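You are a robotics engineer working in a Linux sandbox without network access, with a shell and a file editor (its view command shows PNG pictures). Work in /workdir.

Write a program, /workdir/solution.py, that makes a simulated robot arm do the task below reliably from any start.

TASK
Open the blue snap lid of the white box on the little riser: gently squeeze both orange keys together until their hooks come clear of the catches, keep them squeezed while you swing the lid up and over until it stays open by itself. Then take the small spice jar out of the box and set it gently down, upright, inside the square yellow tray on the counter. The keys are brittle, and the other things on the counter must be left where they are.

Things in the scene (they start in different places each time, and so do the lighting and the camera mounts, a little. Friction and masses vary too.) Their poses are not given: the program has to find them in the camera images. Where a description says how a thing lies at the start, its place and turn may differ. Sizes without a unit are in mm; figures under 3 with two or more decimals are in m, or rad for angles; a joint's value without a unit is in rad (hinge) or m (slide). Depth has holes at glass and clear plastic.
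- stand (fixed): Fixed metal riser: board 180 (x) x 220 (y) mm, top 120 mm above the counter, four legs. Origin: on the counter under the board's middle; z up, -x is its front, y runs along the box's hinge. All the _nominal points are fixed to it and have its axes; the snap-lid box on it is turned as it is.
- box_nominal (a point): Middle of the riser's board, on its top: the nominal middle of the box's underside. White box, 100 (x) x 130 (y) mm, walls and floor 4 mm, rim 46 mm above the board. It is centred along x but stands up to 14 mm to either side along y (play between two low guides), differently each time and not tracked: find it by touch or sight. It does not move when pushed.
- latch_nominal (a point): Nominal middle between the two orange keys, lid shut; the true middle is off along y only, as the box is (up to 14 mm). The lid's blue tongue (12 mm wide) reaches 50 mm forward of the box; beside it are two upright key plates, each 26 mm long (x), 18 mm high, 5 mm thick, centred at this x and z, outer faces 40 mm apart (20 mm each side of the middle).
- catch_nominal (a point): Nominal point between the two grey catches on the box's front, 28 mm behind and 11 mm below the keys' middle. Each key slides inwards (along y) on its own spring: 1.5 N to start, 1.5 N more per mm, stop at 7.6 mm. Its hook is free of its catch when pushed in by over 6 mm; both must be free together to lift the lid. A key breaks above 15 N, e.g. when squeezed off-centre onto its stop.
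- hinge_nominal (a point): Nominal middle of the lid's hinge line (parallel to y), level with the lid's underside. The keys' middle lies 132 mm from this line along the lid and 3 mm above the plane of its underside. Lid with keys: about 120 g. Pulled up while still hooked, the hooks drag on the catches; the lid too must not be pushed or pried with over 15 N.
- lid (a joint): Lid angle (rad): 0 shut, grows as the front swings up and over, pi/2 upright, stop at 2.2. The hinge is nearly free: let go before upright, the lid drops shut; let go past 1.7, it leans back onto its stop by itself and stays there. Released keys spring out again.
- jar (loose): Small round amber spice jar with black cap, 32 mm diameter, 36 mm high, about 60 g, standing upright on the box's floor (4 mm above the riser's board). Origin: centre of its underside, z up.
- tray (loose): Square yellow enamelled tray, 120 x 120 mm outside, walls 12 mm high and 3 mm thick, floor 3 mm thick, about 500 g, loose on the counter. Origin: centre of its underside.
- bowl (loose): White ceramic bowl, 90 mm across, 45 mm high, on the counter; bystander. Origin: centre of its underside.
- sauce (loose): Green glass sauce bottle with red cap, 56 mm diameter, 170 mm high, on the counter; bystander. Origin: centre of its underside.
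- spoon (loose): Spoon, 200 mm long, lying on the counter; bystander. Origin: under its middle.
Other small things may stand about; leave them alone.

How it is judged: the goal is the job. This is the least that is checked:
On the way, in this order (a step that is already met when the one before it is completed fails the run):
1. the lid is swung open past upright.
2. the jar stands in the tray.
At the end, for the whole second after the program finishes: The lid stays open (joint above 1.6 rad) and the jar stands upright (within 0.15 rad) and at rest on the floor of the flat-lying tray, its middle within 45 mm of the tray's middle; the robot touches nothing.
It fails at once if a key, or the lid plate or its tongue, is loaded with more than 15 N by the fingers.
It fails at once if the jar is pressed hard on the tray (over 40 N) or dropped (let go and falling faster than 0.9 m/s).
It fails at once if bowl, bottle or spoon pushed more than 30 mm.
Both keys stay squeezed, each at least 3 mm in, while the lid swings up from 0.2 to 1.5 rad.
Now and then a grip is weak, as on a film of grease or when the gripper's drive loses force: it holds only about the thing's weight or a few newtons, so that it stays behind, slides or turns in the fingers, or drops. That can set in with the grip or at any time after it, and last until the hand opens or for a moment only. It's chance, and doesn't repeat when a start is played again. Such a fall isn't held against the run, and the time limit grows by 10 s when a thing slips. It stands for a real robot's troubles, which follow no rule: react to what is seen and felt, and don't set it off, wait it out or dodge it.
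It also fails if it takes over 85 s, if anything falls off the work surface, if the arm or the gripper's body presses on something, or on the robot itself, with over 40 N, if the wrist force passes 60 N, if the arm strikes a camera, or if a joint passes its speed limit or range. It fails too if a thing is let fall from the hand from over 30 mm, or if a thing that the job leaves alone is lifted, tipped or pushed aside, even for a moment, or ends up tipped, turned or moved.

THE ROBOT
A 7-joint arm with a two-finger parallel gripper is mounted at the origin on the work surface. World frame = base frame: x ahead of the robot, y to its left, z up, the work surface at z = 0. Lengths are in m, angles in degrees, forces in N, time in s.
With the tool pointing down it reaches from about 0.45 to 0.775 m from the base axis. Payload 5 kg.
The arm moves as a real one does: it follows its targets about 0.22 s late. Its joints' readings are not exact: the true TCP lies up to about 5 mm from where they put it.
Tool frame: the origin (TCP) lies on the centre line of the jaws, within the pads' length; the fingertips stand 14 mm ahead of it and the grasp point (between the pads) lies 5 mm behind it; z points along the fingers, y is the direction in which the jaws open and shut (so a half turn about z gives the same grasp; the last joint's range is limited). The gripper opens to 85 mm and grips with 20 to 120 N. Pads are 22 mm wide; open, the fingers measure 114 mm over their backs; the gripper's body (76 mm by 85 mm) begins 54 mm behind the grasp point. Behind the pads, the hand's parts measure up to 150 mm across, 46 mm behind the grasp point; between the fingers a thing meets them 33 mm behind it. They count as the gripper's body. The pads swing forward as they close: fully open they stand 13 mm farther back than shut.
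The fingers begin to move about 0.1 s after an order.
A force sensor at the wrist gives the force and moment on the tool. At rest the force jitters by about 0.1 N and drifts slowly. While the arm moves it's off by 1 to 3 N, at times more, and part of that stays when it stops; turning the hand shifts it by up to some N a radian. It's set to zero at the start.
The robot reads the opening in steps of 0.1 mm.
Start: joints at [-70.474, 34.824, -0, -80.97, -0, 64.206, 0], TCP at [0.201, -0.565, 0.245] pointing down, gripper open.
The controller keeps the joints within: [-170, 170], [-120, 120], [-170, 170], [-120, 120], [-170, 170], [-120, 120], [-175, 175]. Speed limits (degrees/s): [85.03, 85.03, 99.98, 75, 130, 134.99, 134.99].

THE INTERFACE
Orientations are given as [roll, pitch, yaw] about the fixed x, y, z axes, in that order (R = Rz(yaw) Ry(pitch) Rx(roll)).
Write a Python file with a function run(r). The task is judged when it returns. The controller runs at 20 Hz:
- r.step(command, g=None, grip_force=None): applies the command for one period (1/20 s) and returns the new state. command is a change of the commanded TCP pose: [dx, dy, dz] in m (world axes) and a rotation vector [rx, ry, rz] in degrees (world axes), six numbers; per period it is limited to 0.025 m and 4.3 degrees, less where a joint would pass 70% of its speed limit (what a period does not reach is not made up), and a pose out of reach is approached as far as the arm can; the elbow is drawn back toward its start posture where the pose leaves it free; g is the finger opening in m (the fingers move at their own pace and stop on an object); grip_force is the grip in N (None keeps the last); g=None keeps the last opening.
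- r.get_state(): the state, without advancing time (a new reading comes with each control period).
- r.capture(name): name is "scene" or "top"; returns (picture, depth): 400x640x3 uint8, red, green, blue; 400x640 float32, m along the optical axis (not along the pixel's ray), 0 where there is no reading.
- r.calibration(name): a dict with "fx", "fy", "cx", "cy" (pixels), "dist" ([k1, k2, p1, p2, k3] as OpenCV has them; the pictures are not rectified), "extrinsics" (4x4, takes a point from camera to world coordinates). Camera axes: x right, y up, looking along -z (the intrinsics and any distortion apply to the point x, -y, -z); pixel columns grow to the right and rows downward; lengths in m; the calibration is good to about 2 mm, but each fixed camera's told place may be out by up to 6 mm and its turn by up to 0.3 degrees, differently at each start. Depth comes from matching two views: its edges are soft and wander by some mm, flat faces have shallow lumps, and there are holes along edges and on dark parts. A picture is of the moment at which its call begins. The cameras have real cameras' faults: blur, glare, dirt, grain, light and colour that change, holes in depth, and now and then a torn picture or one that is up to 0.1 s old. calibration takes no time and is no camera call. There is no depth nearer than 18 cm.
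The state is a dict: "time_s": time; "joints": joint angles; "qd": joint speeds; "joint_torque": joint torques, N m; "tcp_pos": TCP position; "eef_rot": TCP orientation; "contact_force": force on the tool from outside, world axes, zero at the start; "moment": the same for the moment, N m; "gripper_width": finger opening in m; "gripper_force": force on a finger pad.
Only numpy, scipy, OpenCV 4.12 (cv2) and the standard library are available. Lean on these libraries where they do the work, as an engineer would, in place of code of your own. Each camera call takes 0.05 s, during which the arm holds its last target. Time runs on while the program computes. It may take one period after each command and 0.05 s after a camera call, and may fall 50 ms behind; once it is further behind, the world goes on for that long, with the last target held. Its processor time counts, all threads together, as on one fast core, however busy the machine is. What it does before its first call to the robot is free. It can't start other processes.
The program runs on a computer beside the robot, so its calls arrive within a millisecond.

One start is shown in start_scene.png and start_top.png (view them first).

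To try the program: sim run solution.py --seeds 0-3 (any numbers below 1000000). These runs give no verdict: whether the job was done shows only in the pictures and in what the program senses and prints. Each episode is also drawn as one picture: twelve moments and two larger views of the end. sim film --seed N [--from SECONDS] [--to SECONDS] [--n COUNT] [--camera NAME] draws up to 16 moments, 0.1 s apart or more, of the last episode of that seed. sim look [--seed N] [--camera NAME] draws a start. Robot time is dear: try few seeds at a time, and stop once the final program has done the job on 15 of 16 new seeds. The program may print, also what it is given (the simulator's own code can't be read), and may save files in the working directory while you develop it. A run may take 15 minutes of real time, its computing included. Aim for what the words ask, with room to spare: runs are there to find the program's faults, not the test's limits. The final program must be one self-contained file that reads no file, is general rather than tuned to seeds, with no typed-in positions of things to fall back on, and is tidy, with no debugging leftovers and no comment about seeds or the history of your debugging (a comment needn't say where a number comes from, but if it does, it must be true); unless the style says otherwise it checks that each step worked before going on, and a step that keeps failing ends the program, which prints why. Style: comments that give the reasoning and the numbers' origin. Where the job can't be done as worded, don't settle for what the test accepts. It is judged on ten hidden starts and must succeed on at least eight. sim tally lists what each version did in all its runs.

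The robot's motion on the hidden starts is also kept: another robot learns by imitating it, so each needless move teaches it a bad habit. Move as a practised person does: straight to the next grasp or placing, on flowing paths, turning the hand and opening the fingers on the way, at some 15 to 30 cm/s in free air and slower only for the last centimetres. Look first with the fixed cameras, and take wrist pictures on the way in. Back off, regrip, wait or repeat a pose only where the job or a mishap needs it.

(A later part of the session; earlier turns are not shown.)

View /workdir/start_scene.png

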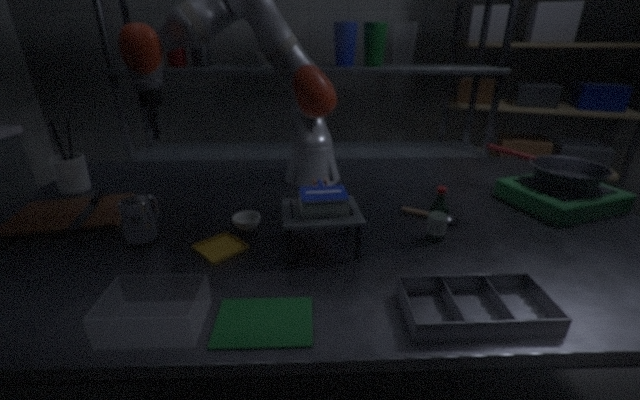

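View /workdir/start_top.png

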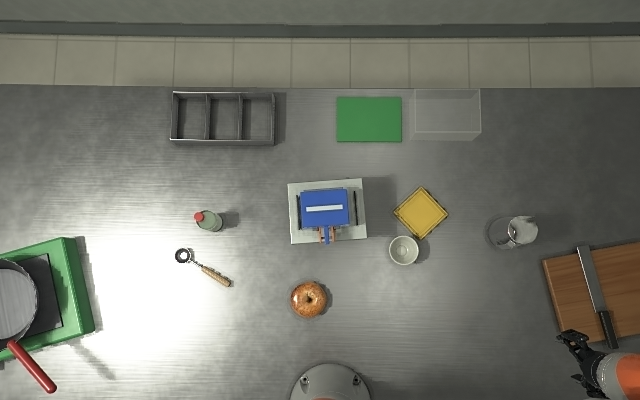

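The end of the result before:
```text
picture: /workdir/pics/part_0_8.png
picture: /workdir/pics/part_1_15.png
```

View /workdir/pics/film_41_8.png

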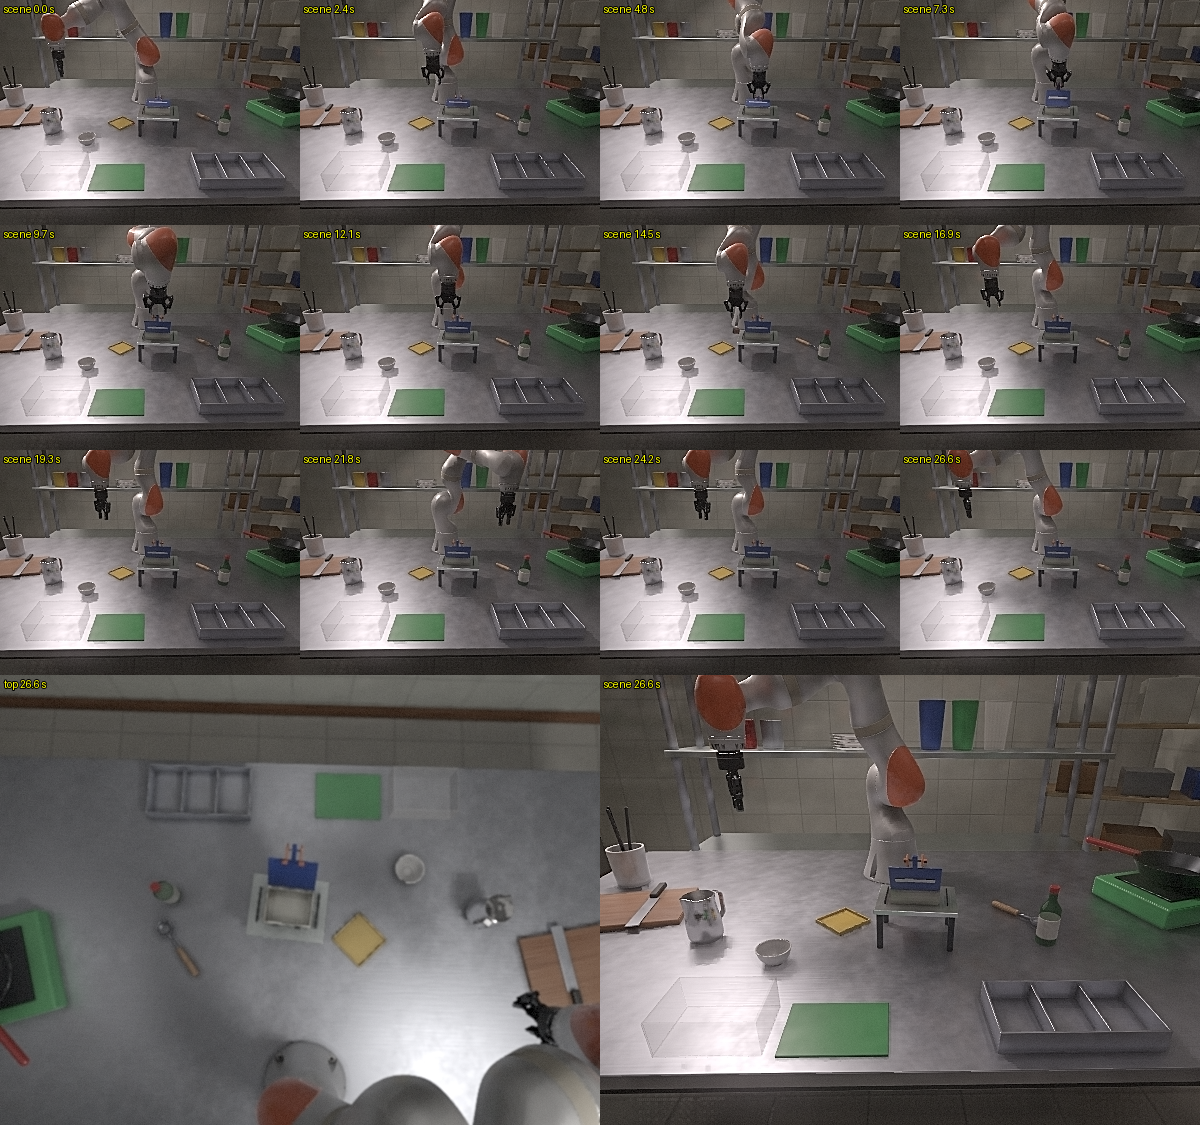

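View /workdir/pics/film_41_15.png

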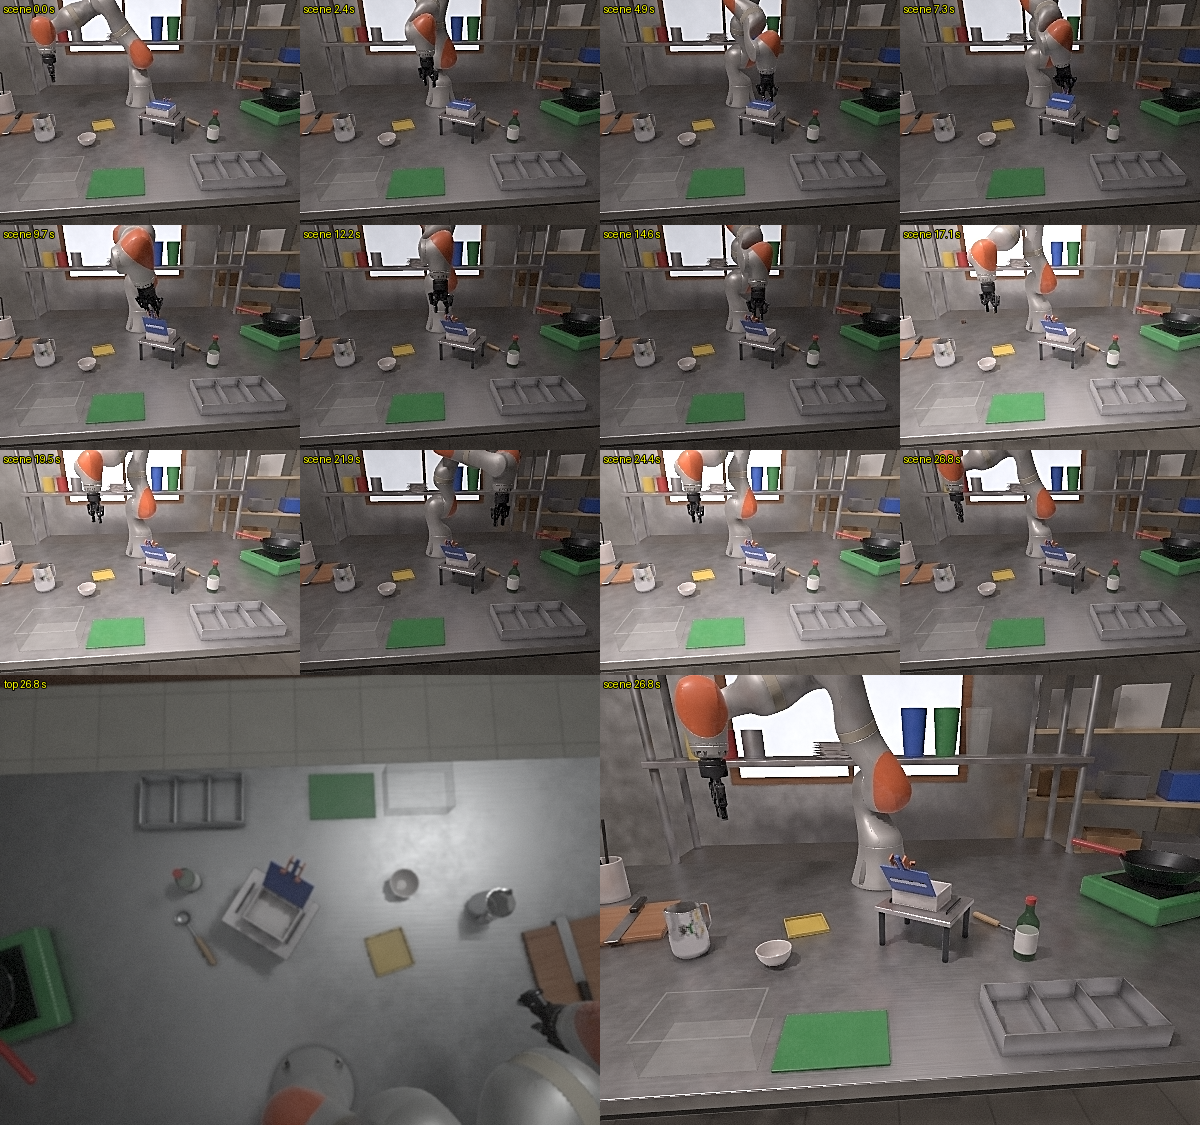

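```bash
cd /workdir; python3 -m pyflakes solution.py 2>&1 | head; awk 'length>100{print FILENAME": "FNR}' solution.py; wc -l solution.py; sed -n '/^# -* moving/,$p' solution.py
```

```text
997 solution.py
# ---------------------------------------------------------------- moving

class Arm:
    """Turns absolute targets (p, R, g) into the controller's increments."""

    def __init__(self, r):
        self.r = r
        self.state = r.get_state()
        self.g, self.speed = self.width, 0.0
        self.forces = deque([self.force] * 6, maxlen=6)
        self.adopt_pose()

    pos = property(lambda self: np.array(self.state["tcp_pos"]))
    force = property(lambda self: np.array(self.state["contact_force"]))
    pad_force = property(lambda self: self.state["gripper_force"])
    width = property(lambda self: self.state["gripper_width"])
    time = property(lambda self: self.state["time_s"])

    def adopt_pose(self):
        self.p = self.halfway = self.expected = self.pos
        self.R = Rotation.from_euler("xyz", self.state["eef_rot"], degrees=True)

    def step(self, p=None, R=None, g=None):
        p, R = self.p if p is None else np.array(p), self.R if R is None else R
        self.g = self.g if g is None else float(g)
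        before, then = self.pos, self.time
        turn = (R * self.R.inv()).as_rotvec(degrees=True)
        self.state = self.r.step([*(p - self.p), *turn], self.g, GRIP)
        # The arm's lag is two first-order stages (measured: true within 2 mm).
        periods = max(1, round((self.time - then) / DT))
        for _ in range(periods):
            self.halfway = self.halfway + 0.39 * (self.p - self.halfway)
            self.expected = self.expected + 0.39 * (self.halfway - self.expected)
        self.p, self.R = p, R
        self.speed = np.linalg.norm(self.pos - before) / (periods * DT)
        self.forces.append(self.force)

    def hold(self, periods, g=None):
        for _ in range(periods):
            self.step(g=g)

    def jolt(self):
        """The change of force over the last 0.2 s, which leaves out the sensor's drift."""
        return self.force - np.mean(list(self.forces)[:3], axis=0)

    def settle(self, speed, stop=lambda: False):
        """Wait until the arm is slower than speed; False if stop() came first."""
        for _ in range(30):
            if self.speed < speed:
                break
            self.step()
            if stop():
                return False
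        return True

    def recoil(self):
        """Stop at a contact. The target is ahead of the arm, so it is drawn back past it."""
        here = self.pos
        ahead = self.p - here
        # No more than 10 mm a period, which the controller passes on in full.
        for target in (here - ahead * min(1, 0.002 / (np.linalg.norm(ahead) + 1e-9)), here):
            while np.linalg.norm(target - self.p) > 1e-6:
                gap = target - self.p
                self.step(self.p + gap * min(1, 0.01 / np.linalg.norm(gap)))

    def follow(self, path, g=None, end_speed=0.3, creep=0.0, stop=lambda: False):
        """Run along the path; False if stop() ended it early."""
        for p, R in path.timed(end_speed, creep):
            self.step(p, R, g)
            if stop():
                return False
            # Motion alone gives about 3 N.
            if min(np.linalg.norm(self.jolt()), np.linalg.norm(self.force)) > 12:
                self.recoil()
                raise Failure("the hand ran into something")
            if np.linalg.norm(self.pos - self.expected) > 0.008:
                # The controller cut steps short, so self.p is no longer its target.
                self.hold(12)
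                self.adopt_pose()
                raise Failure("the arm could not follow its path")
        return True

    def touched(self):
        """A firm contact from below; the sensor's error grows with speed."""
        return self.jolt()[2] > 2.5 + 30 * self.speed


def travel(arm, site, p, R, opening=None, leave=0.0, enter=0.0, load=None, **how):
    """Go to a pose on a clear path, setting the fingers on the way."""
    shape = hand_shape(max(arm.width, opening or 0), margin=0.008)
    if load is not None:
        shape = np.vstack([shape, load])
    return arm.follow(clear_path(site, arm.p, arm.R, p, R, shape, leave, enter), opening, **how)


def step_aside(arm, site, cam, target, room, height, opening):
    """Back the hand out and just far enough round for the camera to see the target.

    What hides things is the hand, about 0.32 m up, and the forearm at 0.58 m. room is
    the gap wanted between their axes and the line of sight. The forearm bulges to the
    robot's right, so passing on the left takes half as much again (measured).
    """
    sight = cam.t + np.outer(cam.t[2] - [0.32, 0.58], target - cam.t) / (cam.t[2] - target[2])
    bearing = np.arctan2(sight[:, 1], sight[:, 0])
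    aside = np.arcsin(np.minimum(room / np.hypot(sight[:, 0], sight[:, 1]), 0.6))
    radius = np.clip(np.hypot(*target[:2]), 0.47, 0.68)
    spots = [np.array([radius * np.cos(a), radius * np.sin(a), height])
             for a in (min(bearing - aside), max(bearing + 1.5 * aside))]
    spot = min(spots, key=lambda p: np.linalg.norm(p - arm.p) + np.linalg.norm(p - target))
    jaws = arm.R.apply([0, 1, 0])
    R = hand(np.arctan2(jaws[0], -jaws[1]))
    retry(lambda: travel(arm, site, spot, R, opening, leave=0.035))
    arm.hold(2)                                   # the arm is still catching up


# ---------------------------------------------------------------- the lid

def swing_pose(box, lean, angle):
    """The hand's pose on the keys at a lid angle.

    The arm cannot turn the hand through the lid's whole 110 degrees. It turns with the
    lid at first, so that nothing rubs while the keys are pressed hardest, and less and
    less after that, letting the keys pivot between the pads.
    """
    keys = box.world(HINGE + Rotation.from_euler("y", angle).apply(KEYS - HINGE))
    R = hand(box.yaw, lean - HAND_TURN * (1 - np.exp(-angle / HAND_TURN)))
    # The fingertips go 11 mm past the keys' middle: over the whole plate, yet well short
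    # of the hooks at 28 mm, towards which they point once the lid is up.
    return keys - 0.003 * R.apply(UP), R


def off_centre(force, width):
    """How far the keys' middle is to the side, from the net force along the jaws."""
    pressed = 0.020 - width / 2                   # each key's travel if centred
    preload = 1.3                                 # 1.5 N, seen through the finger's flex
    size = abs(force)
    if size > 2 * KEY_RATE * max(pressed, 0) + preload:           # one key is touched
        offset = max((size - preload) / KEY_RATE - pressed, 0)
    else:                                         # both are, and their preloads cancel
        offset = min(size / (2 * KEY_RATE), max(pressed, size / KEY_RATE))
    return np.sign(force) * offset


def squeeze_keys(arm, box, keys):
    """Press both keys in evenly. Returns the force sensor's zero and the sideways error."""
    along = arm.R.apply(UP)
    arm.hold(3, arm.g - 0.003)
    zero = np.mean(list(arm.forces)[-3:], axis=0)
    shift, steady = np.zeros(3), 0
    for _ in range(90):
        force = (arm.force - zero) @ box.R
        if np.linalg.norm(force) > 10 or arm.pad_force > 12.7:
            raise Failure("the fingers met something harder than the keys")
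        if arm.pad_force > 0.3:
            # Aim from the measured position, so that the arm's lag causes no overshoot.
            middle = (arm.pos - keys) @ box.y + off_centre(force[1], arm.width)
            shift[1] += 0.6 * (middle - shift[1])
            shift[::2] += 1.2e-5 * beyond(force[::2], 0.3)        # give way to pad drag
        # Close at 20 mm/s, slower near the end, and wait while clearly off centre.
        rate = 0 if abs(force[1]) > 3.5 else 0.001 if arm.pad_force < 9 else 0.0006
        # Under this load the opening reads 0.3 mm more than was ordered (measured).
        wanted = arm.width - 0.0003 - 2 * (SQUEEZE_FORCE - arm.pad_force) / KEY_RATE
        g = max(np.clip(wanted, arm.g - rate, arm.g + rate), TIGHTEST)
        # Draw the hand back as the pads swing forward; 2 mm early, as the arm lags more.
        arm.step(keys + box.R @ shift + along * pad_setback(min(g - 0.002, 0.044)), g=g)
        # 0.6 N of imbalance and 0.3 N of shortfall still leave each key at over 6.4 mm.
        pressed = arm.pad_force > SQUEEZE_FORCE - 0.3 and abs(force[1]) < 0.6
        steady = steady + 1 if pressed else 0
        if steady == 2:
            return zero, shift[1]
    raise Failure("the keys would not press in evenly")


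def swing_lid(arm, box, lean, start, zero):
    """Carry the squeezed keys over the arc, giving way across it and along the lid."""
    shift, tight = arm.p - swing_pose(box, lean, start)[0], arm.g

    def go(angle):
        """One period towards the angle; returns what is wrong, if anything."""
        nonlocal shift
        p, R = swing_pose(box, lean, angle)
        force, outward = arm.force - zero, unit(p - box.world(HINGE))
        # Both gains are low enough for the arm's 0.22 s lag; the 1 N is sensor error.
        shift = (shift + box.y * 0.08 * (force @ box.y) / (2 * KEY_RATE)
                 + outward * 3e-5 * beyond(force @ outward, 1.0))
        # With the hooks past the catches the keys are let out to 5.2 mm (9.3 N): about
        # midway between the 3 mm they must keep and their stops.
        arm.step(p + shift, R, tight + 0.004 * smooth((angle - 0.15) / 0.2))
        if arm.pad_force < 6.5:                   # a key at 3 mm pushes with 6 N
            return "the grip on the keys gave way"
        # The lid's weight drags with under 1 N; 12.7 N means a key is at its stop.
        if (force @ np.cross(outward, box.y) > 7 or np.linalg.norm(force) > 12
                or arm.pad_force > 12.7):
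            return "the lid is caught"
        return None

    # 3.5 s, slowest while the hooks leave the catches, and 0.2 s for the arm's lag.
    angles = start + (RELEASE_ANGLE - start) * smooth((np.arange(1, 75) / 70) ** 1.15)
    for i, angle in enumerate(angles):
        trouble = go(angle)
        if trouble:
            # A lid that is still in the fingers is taken back rather than dropped. Hooks
            # that are out would land on the catches, so it is let go just above them.
            if 0.2 < angle < 1.8:
                for back in np.maximum(angles[i::-1], 0.2):
                    if arm.pad_force > 0.5:
                        go(back)
            else:
                arm.recoil()
            raise Failure(trouble)


def release_keys(arm):
    """Let the keys out, moving the hand in as the pads swing back."""
    start, setback = arm.p, pad_setback(arm.g)
    while arm.g < 0.046:
        g = arm.g + 0.003
        arm.step(start + arm.R.apply(UP) * (pad_setback(min(g + 0.006, 0.04)) - setback), g=g)
    arm.hold(1, KEY_OPENING)


def open_lid(arm, site, cam):
    """Open the lid and see that it stays open.

    Returns the view into the box and the camera-to-arm error felt at the keys.
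    """
    box, error = site.box, np.zeros(3)
    # The swing needs most of the arm's reach: lean the hand to suit both of its ends.
    lean = max(np.radians(np.arange(-15, 22, 2)), key=lambda lean: min(
        reach_margin(*swing_pose(box, lean, angle)) for angle in (0, RELEASE_ANGLE)))
    angle = 0.0                                   # a fallen lid rests ajar on its catches
    for _ in range(3):
        keys, R = swing_pose(box, lean, angle)
        try:
            travel(arm, site, keys + error + R.apply(UP) * pad_setback(0.044), R, KEY_OPENING,
                   enter=0.10, end_speed=0.05)
            arm.settle(0.006)
            zero, sideways = squeeze_keys(arm, box, keys + error)
            error = error + sideways * box.y
            swing_lid(arm, box, lean, angle, zero)
        except Failure as trouble:
            print(f"{arm.time:.1f} s: {trouble}")
        release_keys(arm)
        site.draw_leaning_lid()
        step_aside(arm, site, cam, box.origin + RIM_Z * UP, 0.115, 0.29, KEY_OPENING)
        view = cam.look()
        angle = lid_angle(cam, view, box)
        if angle is None:
            site.draw_open_box()
            return view, error
        angle = max(0.0, angle - lid_angle(cam, site.first, box))     # less the depth's lumps
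    raise Failure("the lid is still shut after three tries")


# ---------------------------------------------------------------- the jar

def stands(jar):
    return jar.axis[2] > 0.9


def grasp_options(site, jar):
    """Ways to take the jar, each with a cost counted in rad of needless turning."""
    any_yaw = site.box.yaw + np.arange(24) * np.pi / 12

    def ways(cost, yaws, rise, lean=0.0, opening=0.054, tips=False):
        """rise is the TCP's height over the jar's middle."""
        for yaw in yaws:
            R = hand(yaw, lean)
            p = jar.centre + rise * UP - 0.006 * np.tan(lean) * hand(yaw).apply([1, 0, 0])
            yield cost, Grasp(p, R, opening, tips)
            if lean:                              # the same grasp with the jaws swapped
                yield cost, Grasp(p, R * Rotation.from_euler("z", np.pi), opening, tips)

    if stands(jar):
        # The pads cover the upper 24 mm, so the fingertips stay 12 mm off the floor.
        yield from ways(0, any_yaw, 0.008)
        yield from ways(0.5, any_yaw, 0.008, opening=0.044)
        yield from ways(2, any_yaw[::2], 0.008, lean=0.4)         # at the edge of reach
    elif jar.axis[2] < -0.9:
        # On its cap it takes two quarter turns, each from leaning 45 degrees one way
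        # to leaning 45 degrees the other way.
        yield from ways(0, any_yaw, 0.008, lean=np.pi / 4, tips=True)
        yield from ways(4, any_yaw, 0.008)
    else:
        # Lying, it takes one such turn, starting from the cap's side. Failing that it is
        # taken as it can be and laid where there is room. The lower rises leave the
        # fingertips 4 to 6 mm off the floor, the higher ones clear the tray's wall.
        yaw = np.arctan2(-jar.axis[1], -jar.axis[0])
        square = yaw + np.arange(4) * np.pi / 2   # jaws on its sides or on its ends
        for cost, rise in ((0, 0.004), (2, 0.009)):
            yield from ways(cost, [yaw], rise + 0.002, lean=np.pi / 4, tips=True)
            yield from ways(cost + 5, square, rise)
            yield from ways(cost + 6, square, rise, opening=0.046)
            for lean in (0.3, 0.5, np.pi / 4):
                yield from ways(cost + 8, square, rise + 0.002, lean)
        yield from ways(12, any_yaw, 0.004, opening=0.058)        # 48 mm across corners


def choose_grasp(site, jar, R_now):
    """The most convenient grasp that has room, or None."""
    # Beside a wall the hand may shift by up to 6 mm; the pads still meet the jar.
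    shifts = sorted(product((0, -0.004, 0.004), (0, -0.004, 0.004), [0]), key=np.linalg.norm)
    options = sorted(grasp_options(site, jar),
                     key=lambda option: option[0] + (option[1].R * R_now.inv()).magnitude())
    for _, grasp in options:
        spots = grasp.p + grasp.R.apply(shifts) * [1, 1, 0]
        free = site.clearance(spots, grasp.R, hand_shape(grasp.opening)) > 0.001
        if free.any() and comfortable(grasp.p, grasp.R):
            return grasp._replace(p=spots[free.argmax()])
    return None


def choose_placing(site, jar, grasp):
    """The hand's pose that sets the held jar on the tray's floor."""
    tip = Rotation.identity()
    if grasp.tips:
        tip = Rotation.from_rotvec(unit(np.cross(UP, grasp.R.apply(UP))) * np.pi / 2)
    cap_up = tip.apply(jar.axis)[2]
    half = JAR_HEIGHT / 2 if abs(cap_up) > 0.9 else JAR_RADIUS
    middle = site.tray.origin + (TRAY_FLOOR_Z + half) * UP
    shape = hand_shape(0.05, margin=0.012)
    second_best = None
    # A tray at the inner edge of reach is served a little beyond its middle.
    for outward, spin in product((0, 0.01, 0.02), sorted(range(-165, 181, 15), key=abs)):
        turn = Rotation.from_euler("z", spin, degrees=True) * tip
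        centre = middle + outward * unit(site.tray.origin)
        p, R = centre + turn.apply(grasp.p - jar.centre), turn * grasp.R
        if not comfortable(p, R) or site.clearance(p, R, shape[shape[:, 2] < -0.03]) < 0.01:
            continue
        if cap_up > 0.9:
            return p, R
        # A jar that is only laid down should point so that the next grasp can tip it.
        following = choose_grasp(site, Jar(centre, turn.apply(jar.axis), TRAY_FLOOR_Z), R)
        if following and following.tips:
            return p, R
        second_best = second_best or (p, R)
    if second_best is None:
        raise Failure("there is no way to reach into the tray")
    return second_best


def grip_jar(arm, site, jar, grasp):
    """Go down round the jar and close on it."""
    # Round a lying jar the tips come within the arm's error of the floor: go in slowly.
    end_speed, creep = (0.03, 0.0) if stands(jar) else (0.008, 0.005)

    def landed():
        return np.linalg.norm(arm.pos - grasp.p) < 0.04 and arm.touched()

    if not (travel(arm, site, grasp.p, grasp.R, grasp.opening, enter=0.08, end_speed=end_speed,
                   creep=creep, stop=landed) and arm.settle(0.03, landed)):
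        arm.recoil()
        if np.linalg.norm(arm.pos - grasp.p) > 0.010:
            raise Failure("the fingers landed on something beside the jar")
        arm.step(arm.p + 0.003 * UP)              # the pads swing forward as they close
    widest = 0.038 if stands(jar) else 0.05
    for _ in range(2):
        for _ in range(14):                       # 80 mm/s nudges the jar to the middle
            arm.step(g=max(arm.g - 0.004, SHUT))
            if arm.pad_force > 0.8 * GRIP and EMPTY < arm.width < widest:
                arm.hold(1, SHUT)
                return
        if arm.width < EMPTY:
            raise Failure("the fingers closed on nothing")
        arm.hold(5, grasp.opening)                # a weak or skew grip: take it afresh
    raise Failure("the fingers get no firm grip on the jar")


def place_jar(arm, site, jar, grasp, p, R):
    """Carry the jar to the tray, lower it until it touches, and let go."""
    corners = np.array(list(product((-1, 1), repeat=3))) * JAR_HEIGHT / 2
    load = grasp.R.inv().apply(jar.centre - grasp.p + corners)

    def lost():
        return arm.width < EMPTY

    def weak_at_lift():
        near = np.linalg.norm(np.cross(arm.pos - grasp.p, grasp.R.apply(UP))) < 0.015
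        return near and arm.g == SHUT and 0.2 < arm.pad_force < GRIP / 2

    def set_down(p, R, leave, enter, abort):
        """False if abort() ended the move on the way."""
        farthest = 0.0

        def stop():
            nonlocal farthest
            distance = np.linalg.norm(arm.pos - p)
            farthest = max(farthest, distance)
            if distance > min(0.045, farthest - 0.004):       # not on the way down yet
                return lost() or abort()
            # Ease the grip to about 6 N for the last 25 mm (measured: 27 N per mm of
            # order). A jar that touches early then slides in the pads, not pressed down.
            if distance < 0.025 and arm.g == SHUT and arm.pad_force > 0.9 * GRIP:
                arm.g = arm.width + 0.00038
            return lost() or arm.touched()

        # The arm's error differs by a mm or two from place to place, and the contact is
        # stiff (measured: 50 N/mm): creep from 2 mm above the floor to 8 mm below.
        missed = retry(lambda: travel(arm, site, p - 0.008 * UP, R, None, leave, enter, load,
                                      end_speed=0.005, creep=0.010, stop=stop))
        if lost():
            raise Failure("the jar slipped out of the fingers")
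        if abort():
            return False
        if missed:
            print(f"{arm.time:.1f} s: the jar was not felt to touch down")
        else:
            arm.recoil()
        arm.hold(1, arm.width + 0.002)
        arm.hold(3, grasp.opening)
        return True

    if not set_down(p, R, 0.06, 0.10, weak_at_lift):
        # A weak grip would not last the way; farther on, the tray is the place to go.
        print(f"{arm.time:.1f} s: the grip is weak, putting the jar back")
        set_down(grasp.p, grasp.R, 0, 0.02, lambda: False)


def locate_jar(arm, site, cam, view):
    """The jar at rest, looking from other sides if the arm hides it."""
    def spot(view):
        return (jar_in_box(cam, view, site.box)
                or jar_elsewhere(cam, view, site.first, site.tray))

    for bearing in (None, -1.1, 0.6, -1.1):       # right and left of the work area
        if bearing is not None:
            aside = np.array([0.55 * np.cos(bearing), 0.55 * np.sin(bearing), 0.32])
            travel(arm, site, aside, hand(bearing))
            arm.hold(3)
            view = cam.look()
        jar = spot(view)
        for _ in range(12):                       # a fallen jar may still be rolling
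            if jar is None or stands(jar):
                break
            arm.hold(6)
            earlier, jar = jar, spot(cam.look())
            if jar and np.linalg.norm(jar.centre - earlier.centre) < 0.002:
                break
        if jar:
            return jar
    raise Failure("the jar is nowhere to be seen")


def move_jar(arm, site, cam, view, error):
    """Move the jar until it is seen standing in the tray."""
    for tries in range(6):
        jar = locate_jar(arm, site, cam, view)
        # 35 mm keeps the camera's error inside the 45 mm allowed.
        if stands(jar) and np.linalg.norm(site.tray.local(jar.centre)[:2]) < 0.035:
            if lid_angle(cam, view, site.box) is not None:
                raise Failure("the lid has fallen shut again")
            return
        if tries == 5 or arm.time > 75:           # another try takes about 10 s of the 85
            break
        grasp = choose_grasp(site, jar, arm.R)
        if grasp is None:
            raise Failure("the jar is where the hand cannot take it")
        placing = choose_placing(site, jar, grasp)
        # The error felt at the keys holds near them.
        if jar.floor == BOX_FLOOR_Z:
            jar, grasp = jar._replace(centre=jar.centre + error), grasp._replace(p=grasp.p + error)
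        room = 0.11
        try:
            grip_jar(arm, site, jar, grasp)
            place_jar(arm, site, jar, grasp, *placing)
        except Failure as trouble:
            if arm.pad_force > 1:                 # still holding it: do not let it fall
                raise
            print(f"{arm.time:.1f} s: {trouble}")
            arm.hold(4, grasp.opening)
            room = 0.17                           # it may have bounced some way
        below = np.array([*arm.p[:2], site.heights[site.cell(arm.p)]])
        step_aside(arm, site, cam, below, room, 0.24, grasp.opening)
        view = cam.look()
    raise Failure("the jar is still not standing in the tray")


def run(r):
    try:
        cam = Camera(r)
        site = retry(lambda: Site(cam))
        arm = Arm(r)
        view, error = open_lid(arm, site, cam)
        move_jar(arm, site, cam, view, error)
        print("Done: the lid is open and the jar stands in the tray.")
    except Failure as trouble:
        print(f"Stopped: {trouble}.")
```

```bash
cd /workdir; python3 - <<'E'
s=open('solution.py').read()
def rep(a,b):
    global s
    assert s.count(a)==1,a
    s=s.replace(a,b)
rep('''            if distance > min(0.045, farthest - 0.004):       # not on the way down yet
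                return lost() or abort()
            # Ease the grip to about 6 N for the last 25 mm (measured: 27 N per mm of
            # order). A jar that touches early then slides in the pads, not pressed down.
            if distance < 0.025 and arm.g == SHUT and arm.pad_force > 0.9 * GRIP:
''','''            # A jar still held has slid down by less than the 24 mm that the pads cover,
            # so it can only touch in the last 25 mm of the way down.
            if distance > min(0.025, farthest - 0.004):
                return lost() or abort()
            # Ease the grip to about 6 N there (measured: 27 N per mm of order), so that
            # a jar that touches early slides in the pads instead of being pressed down.
            if arm.g == SHUT and arm.pad_force > 0.9 * GRIP:
''')
rep('''            if arm.pad_force > 1:                 # still holding it: do not let it fall
                raise
''','''            if arm.g < grasp.opening and arm.pad_force > 1:
                raise                             # still holding it: do not let it fall
''')
rep("each key at over 6.4 mm","each key 6.4 mm in")
open('solution.py','w').write(s)
E
sim run solution.py --seeds 100-107
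```

```text
seed 100: ran (19.7 s)
  peaks (forces smoothed over 0.04 s; joint_speed as a share of its limit): {'wrist_N': 12.88, 'joint_speed': 0.56}
  printed:
    Done: the lid is open and the jar stands in the tray.
seed 101: ran (19.9 s)
  peaks (forces smoothed over 0.04 s; joint_speed as a share of its limit): {'wrist_N': 12.17, 'joint_speed': 0.56}
  printed:
    Done: the lid is open and the jar stands in the tray.
seed 102: ran (20.35 s)
  peaks (forces smoothed over 0.04 s; joint_speed as a share of its limit): {'wrist_N': 12.71, 'joint_speed': 0.57}
  printed:
    Done: the lid is open and the jar stands in the tray.
seed 103: ran (19.85 s)
  peaks (forces smoothed over 0.04 s; joint_speed as a share of its limit): {'wrist_N': 11.28, 'joint_speed': 0.57}
  printed:
    Done: the lid is open and the jar stands in the tray.
seed 104: ran (20.5 s)
  peaks (forces smoothed over 0.04 s; joint_speed as a share of its limit): {'wrist_N': 8.81, 'joint_speed': 0.53}
  printed:
    Done: the lid is open and the jar stands in the tray.
seed 105: ran (20.7 s)
  peaks (forces smoothed over 0.04 s; joint_speed as a share of its limit): {'wrist_N': 9.43, 'joint_speed': 0.57}
  printed:
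    Done: the lid is open and the jar stands in the tray.
seed 106: ran (20.55 s)
  peaks (forces smoothed over 0.04 s; joint_speed as a share of its limit): {'wrist_N': 11.18, 'joint_speed': 0.57}
  printed:
    Done: the lid is open and the jar stands in the tray.
seed 107: ran (20.5 s)
  peaks (forces smoothed over 0.04 s; joint_speed as a share of its limit): {'wrist_N': 11.42, 'joint_speed': 0.58}
  printed:
    Done: the lid is open and the jar stands in the tray.
seed 100 drawn, picture: /workdir/pics/film_49_100.png
seed 101 drawn, picture: /workdir/pics/film_49_101.png
seed 102 drawn, picture: /workdir/pics/film_49_102.png
seed 103 drawn, picture: /workdir/pics/film_49_103.png
seed 104 drawn, picture: /workdir/pics/film_49_104.png
seed 105 drawn, picture: /workdir/pics/film_49_105.png
seed 106 drawn, picture: /workdir/pics/film_49_106.png
seed 107 drawn, picture: /workdir/pics/film_49_107.png
8 run
```

```bash
cd /workdir; sim run solution.py --seeds 108-115 | grep -v drawn; python3 - <<'E'
import cv2,glob,numpy as np
T=[]
for s in range(100,116):
    im=cv2.imread(sorted(glob.glob(f'pics/film_*_{s}.png'))[-1])[675:]
    t=np.hstack([im[90:330,130:500],im[150:330,700:1080].copy() if 0 else cv2.resize(im[150:330,700:1080],None,fx=4/3,fy=4/3)])
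    t=np.clip(t*(230/np.percentile(t,98)),0,255).astype('u1');cv2.putText(t,str(s),(5,20),0,.7,(0,255,255),2);T.append(t)
cv2.imwrite('a.png',np.vstack([np.hstack(T[i:i+2]) for i in range(0,16,2)]))
E
```

View /workdir/a.png

```text
seed 108: ran (19.85 s)
  peaks (forces smoothed over 0.04 s; joint_speed as a share of its limit): {'wrist_N': 16.44, 'joint_speed': 0.56}
  printed:
    Done: the lid is open and the jar stands in the tray.
seed 109: ran (20.1 s)
  peaks (forces smoothed over 0.04 s; joint_speed as a share of its limit): {'wrist_N': 12.45, 'joint_speed': 0.57}
  printed:
    Done: the lid is open and the jar stands in the tray.
seed 110: ran (20.25 s)
  peaks (forces smoothed over 0.04 s; joint_speed as a share of its limit): {'wrist_N': 12.43, 'joint_speed': 0.57}
  printed:
    Done: the lid is open and the jar stands in the tray.
seed 111: ran (19.2 s)
  peaks (forces smoothed over 0.04 s; joint_speed as a share of its limit): {'wrist_N': 7.94, 'joint_speed': 0.57}
  printed:
    Done: the lid is open and the jar stands in the tray.
seed 112: ran (22.05 s)
  peaks (forces smoothed over 0.04 s; joint_speed as a share of its limit): {'wrist_N': 12.78, 'joint_speed': 0.57}
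  printed:
    Done: the lid is open and the jar stands in the tray.
seed 113: ran (19.7 s)
  peaks (forces smoothed over 0.04 s; joint_speed as a share of its limit): {'wrist_N': 10.55, 'joint_speed': 0.56}
  printed:
    Done: the lid is open and the jar stands in the tray.
seed 114: ran (19.45 s)
  peaks (forces smoothed over 0.04 s; joint_speed as a share of its limit): {'wrist_N': 14.07, 'joint_speed': 0.57}
  printed:
    Done: the lid is open and the jar stands in the tray.
seed 115: ran (20.25 s)
  peaks (forces smoothed over 0.04 s; joint_speed as a share of its limit): {'wrist_N': 11.49, 'joint_speed': 0.56}
  printed:
    Done: the lid is open and the jar stands in the tray.
8 run
```

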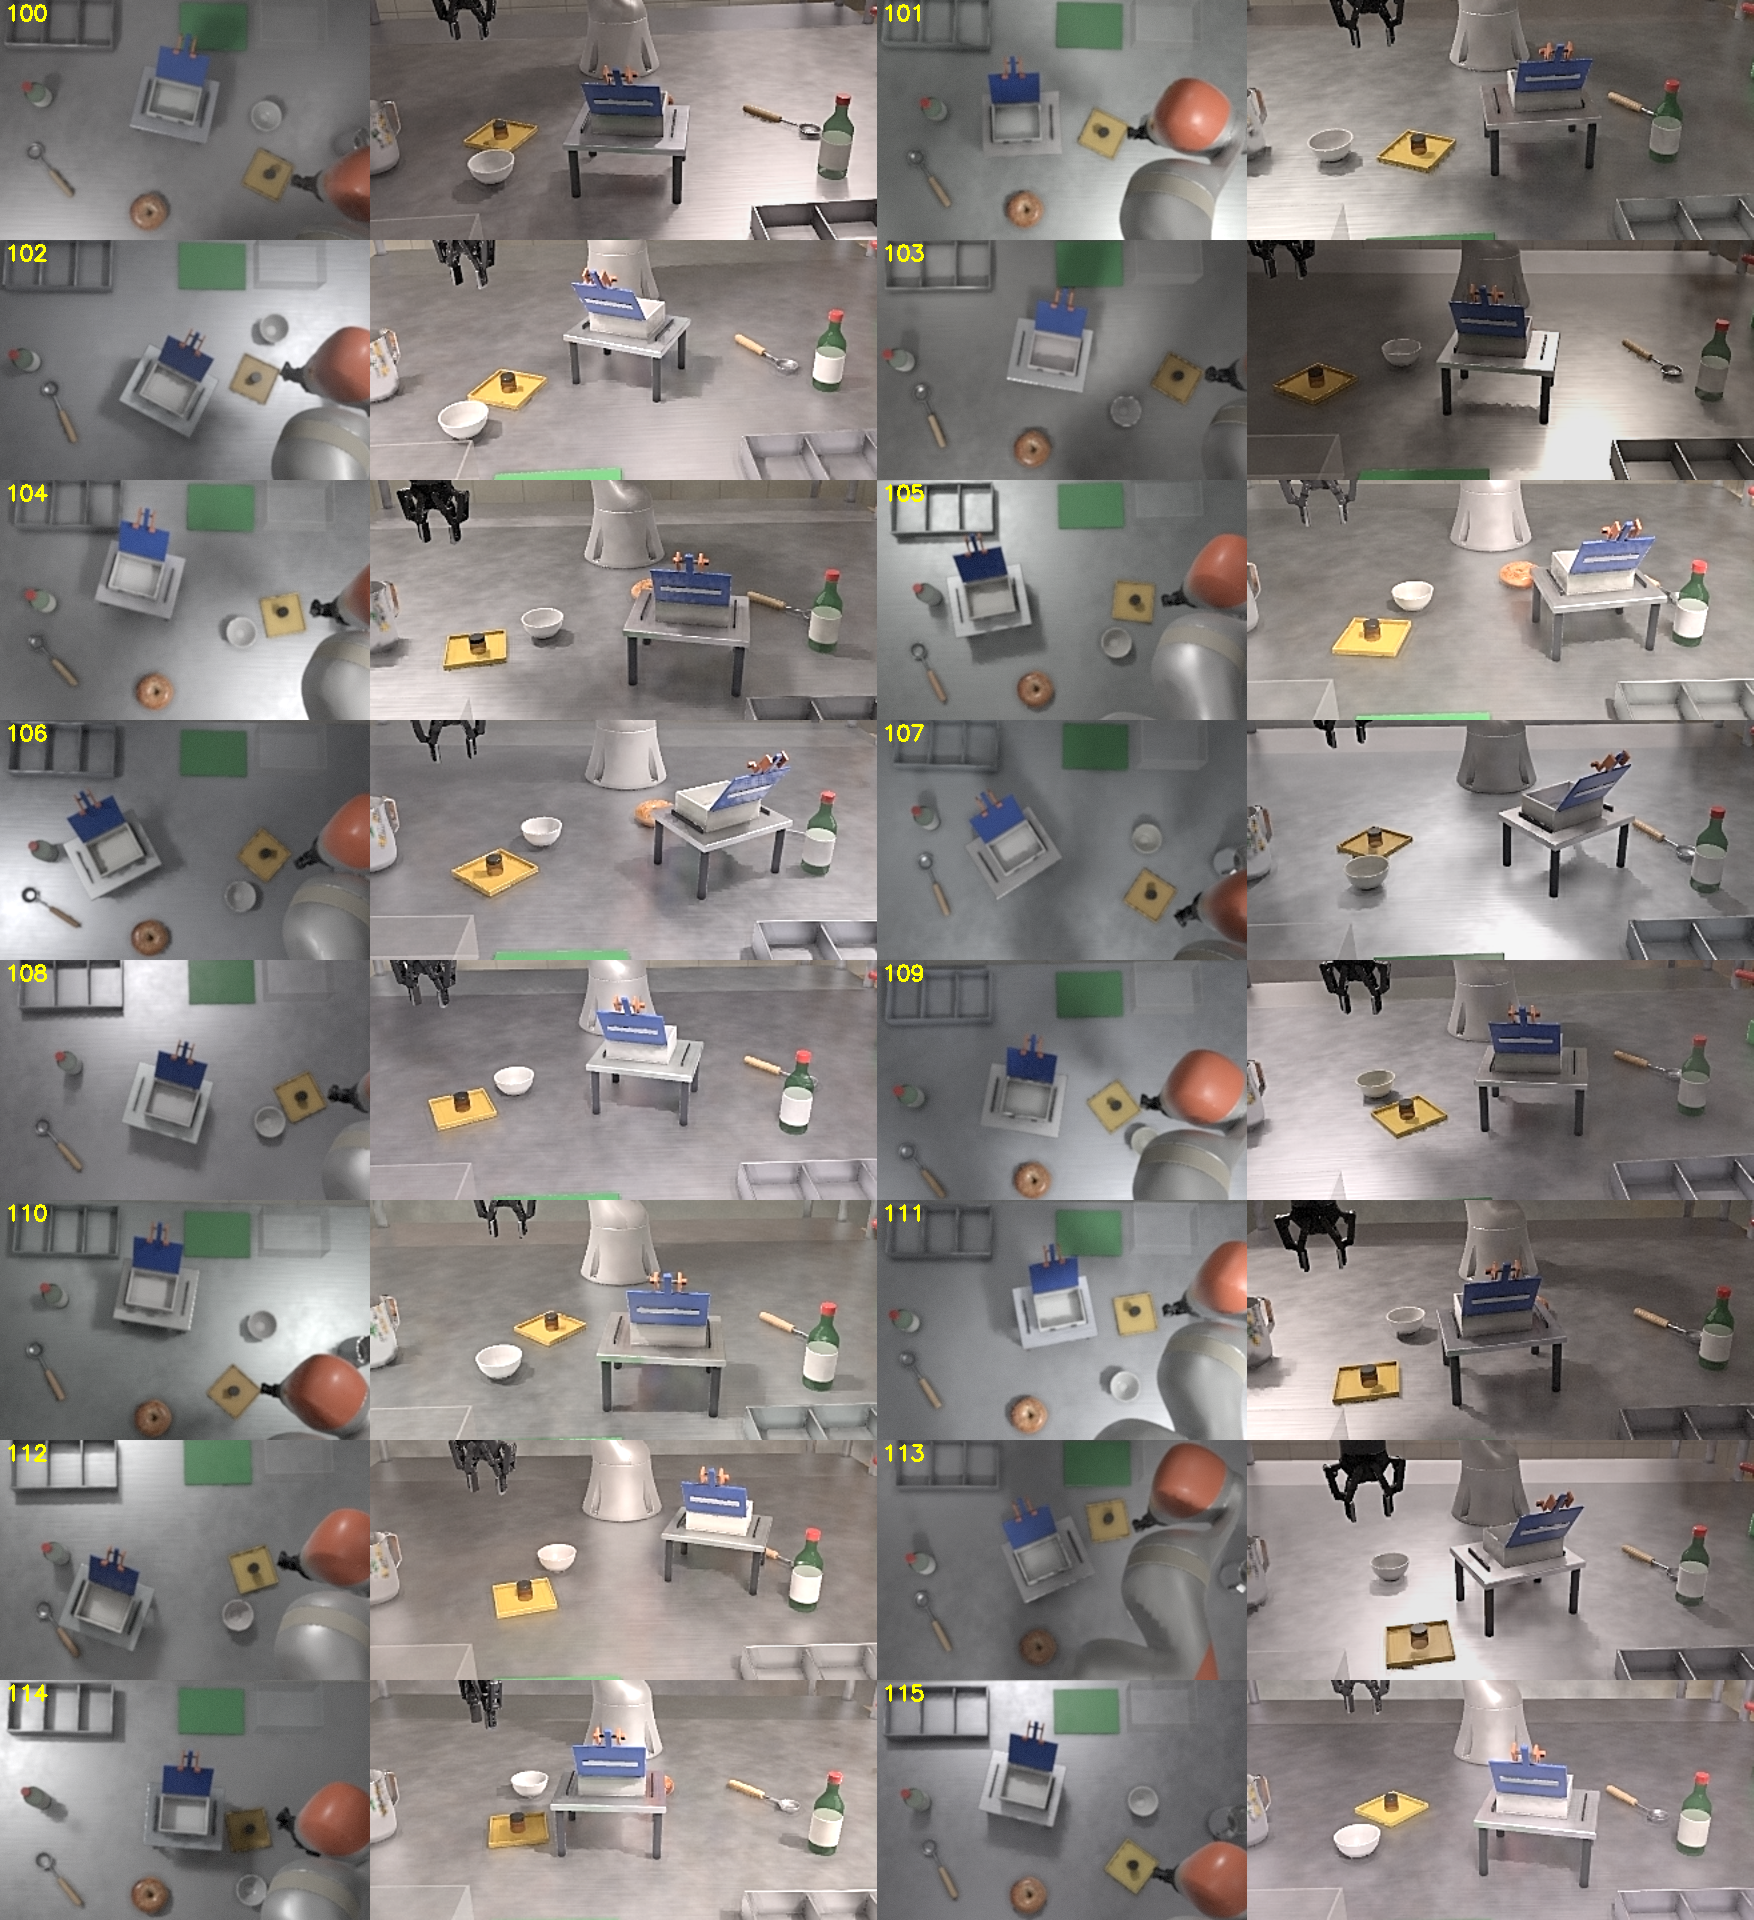

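```bash
cd /workdir; sim tally | tail -8; mkdir -p dev; mv cap.py v*.py t*.py off.py old.py wrap.py dev.py sh.py pl.py idf.py go out a.png b.png dev/; rm -rf d __pycache__; ls; grep -n -i -E "seed|debug|open\(" solution.py
```

```text
version 7, dev.py: 4 runs, on seeds 7-10; peak wrist force 9 N, highest fall 171 mm, largest shift of a thing to be left alone 0 mm
version 8, dev.py: 4 runs, on seeds 0-3; peak wrist force 18 N, highest fall 0 mm, largest shift of a thing to be left alone 0 mm
version 9, dev.py: 6 runs, on seeds 8-13; peak wrist force 13 N, highest fall 198 mm, largest shift of a thing to be left alone 0 mm
version 10, dev.py: 5 runs, on seeds 8-9,13-15; peak wrist force 21 N, highest fall 206 mm, largest shift of a thing to be left alone 0 mm
version 11, dev.py: 2 runs, on seeds 16-17; peak wrist force 22 N, highest fall 0 mm, largest shift of a thing to be left alone 0 mm
version 12, dev.py: 2 runs, on seeds 16-17; peak wrist force 12 N, highest fall 0 mm, largest shift of a thing to be left alone 0 mm
version 13, dev.py: 3 runs, on seeds 8,15,18; peak wrist force 10 N, highest fall 646 mm, largest shift of a thing to be left alone 0 mm
version 14, solution.py as it stands: 16 runs, on seeds 100-115; peak wrist force 16 N, highest fall 0 mm, largest shift of a thing to be left alone 0 mm
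dev
pics
solution.py
start_scene.png
start_top.png
```

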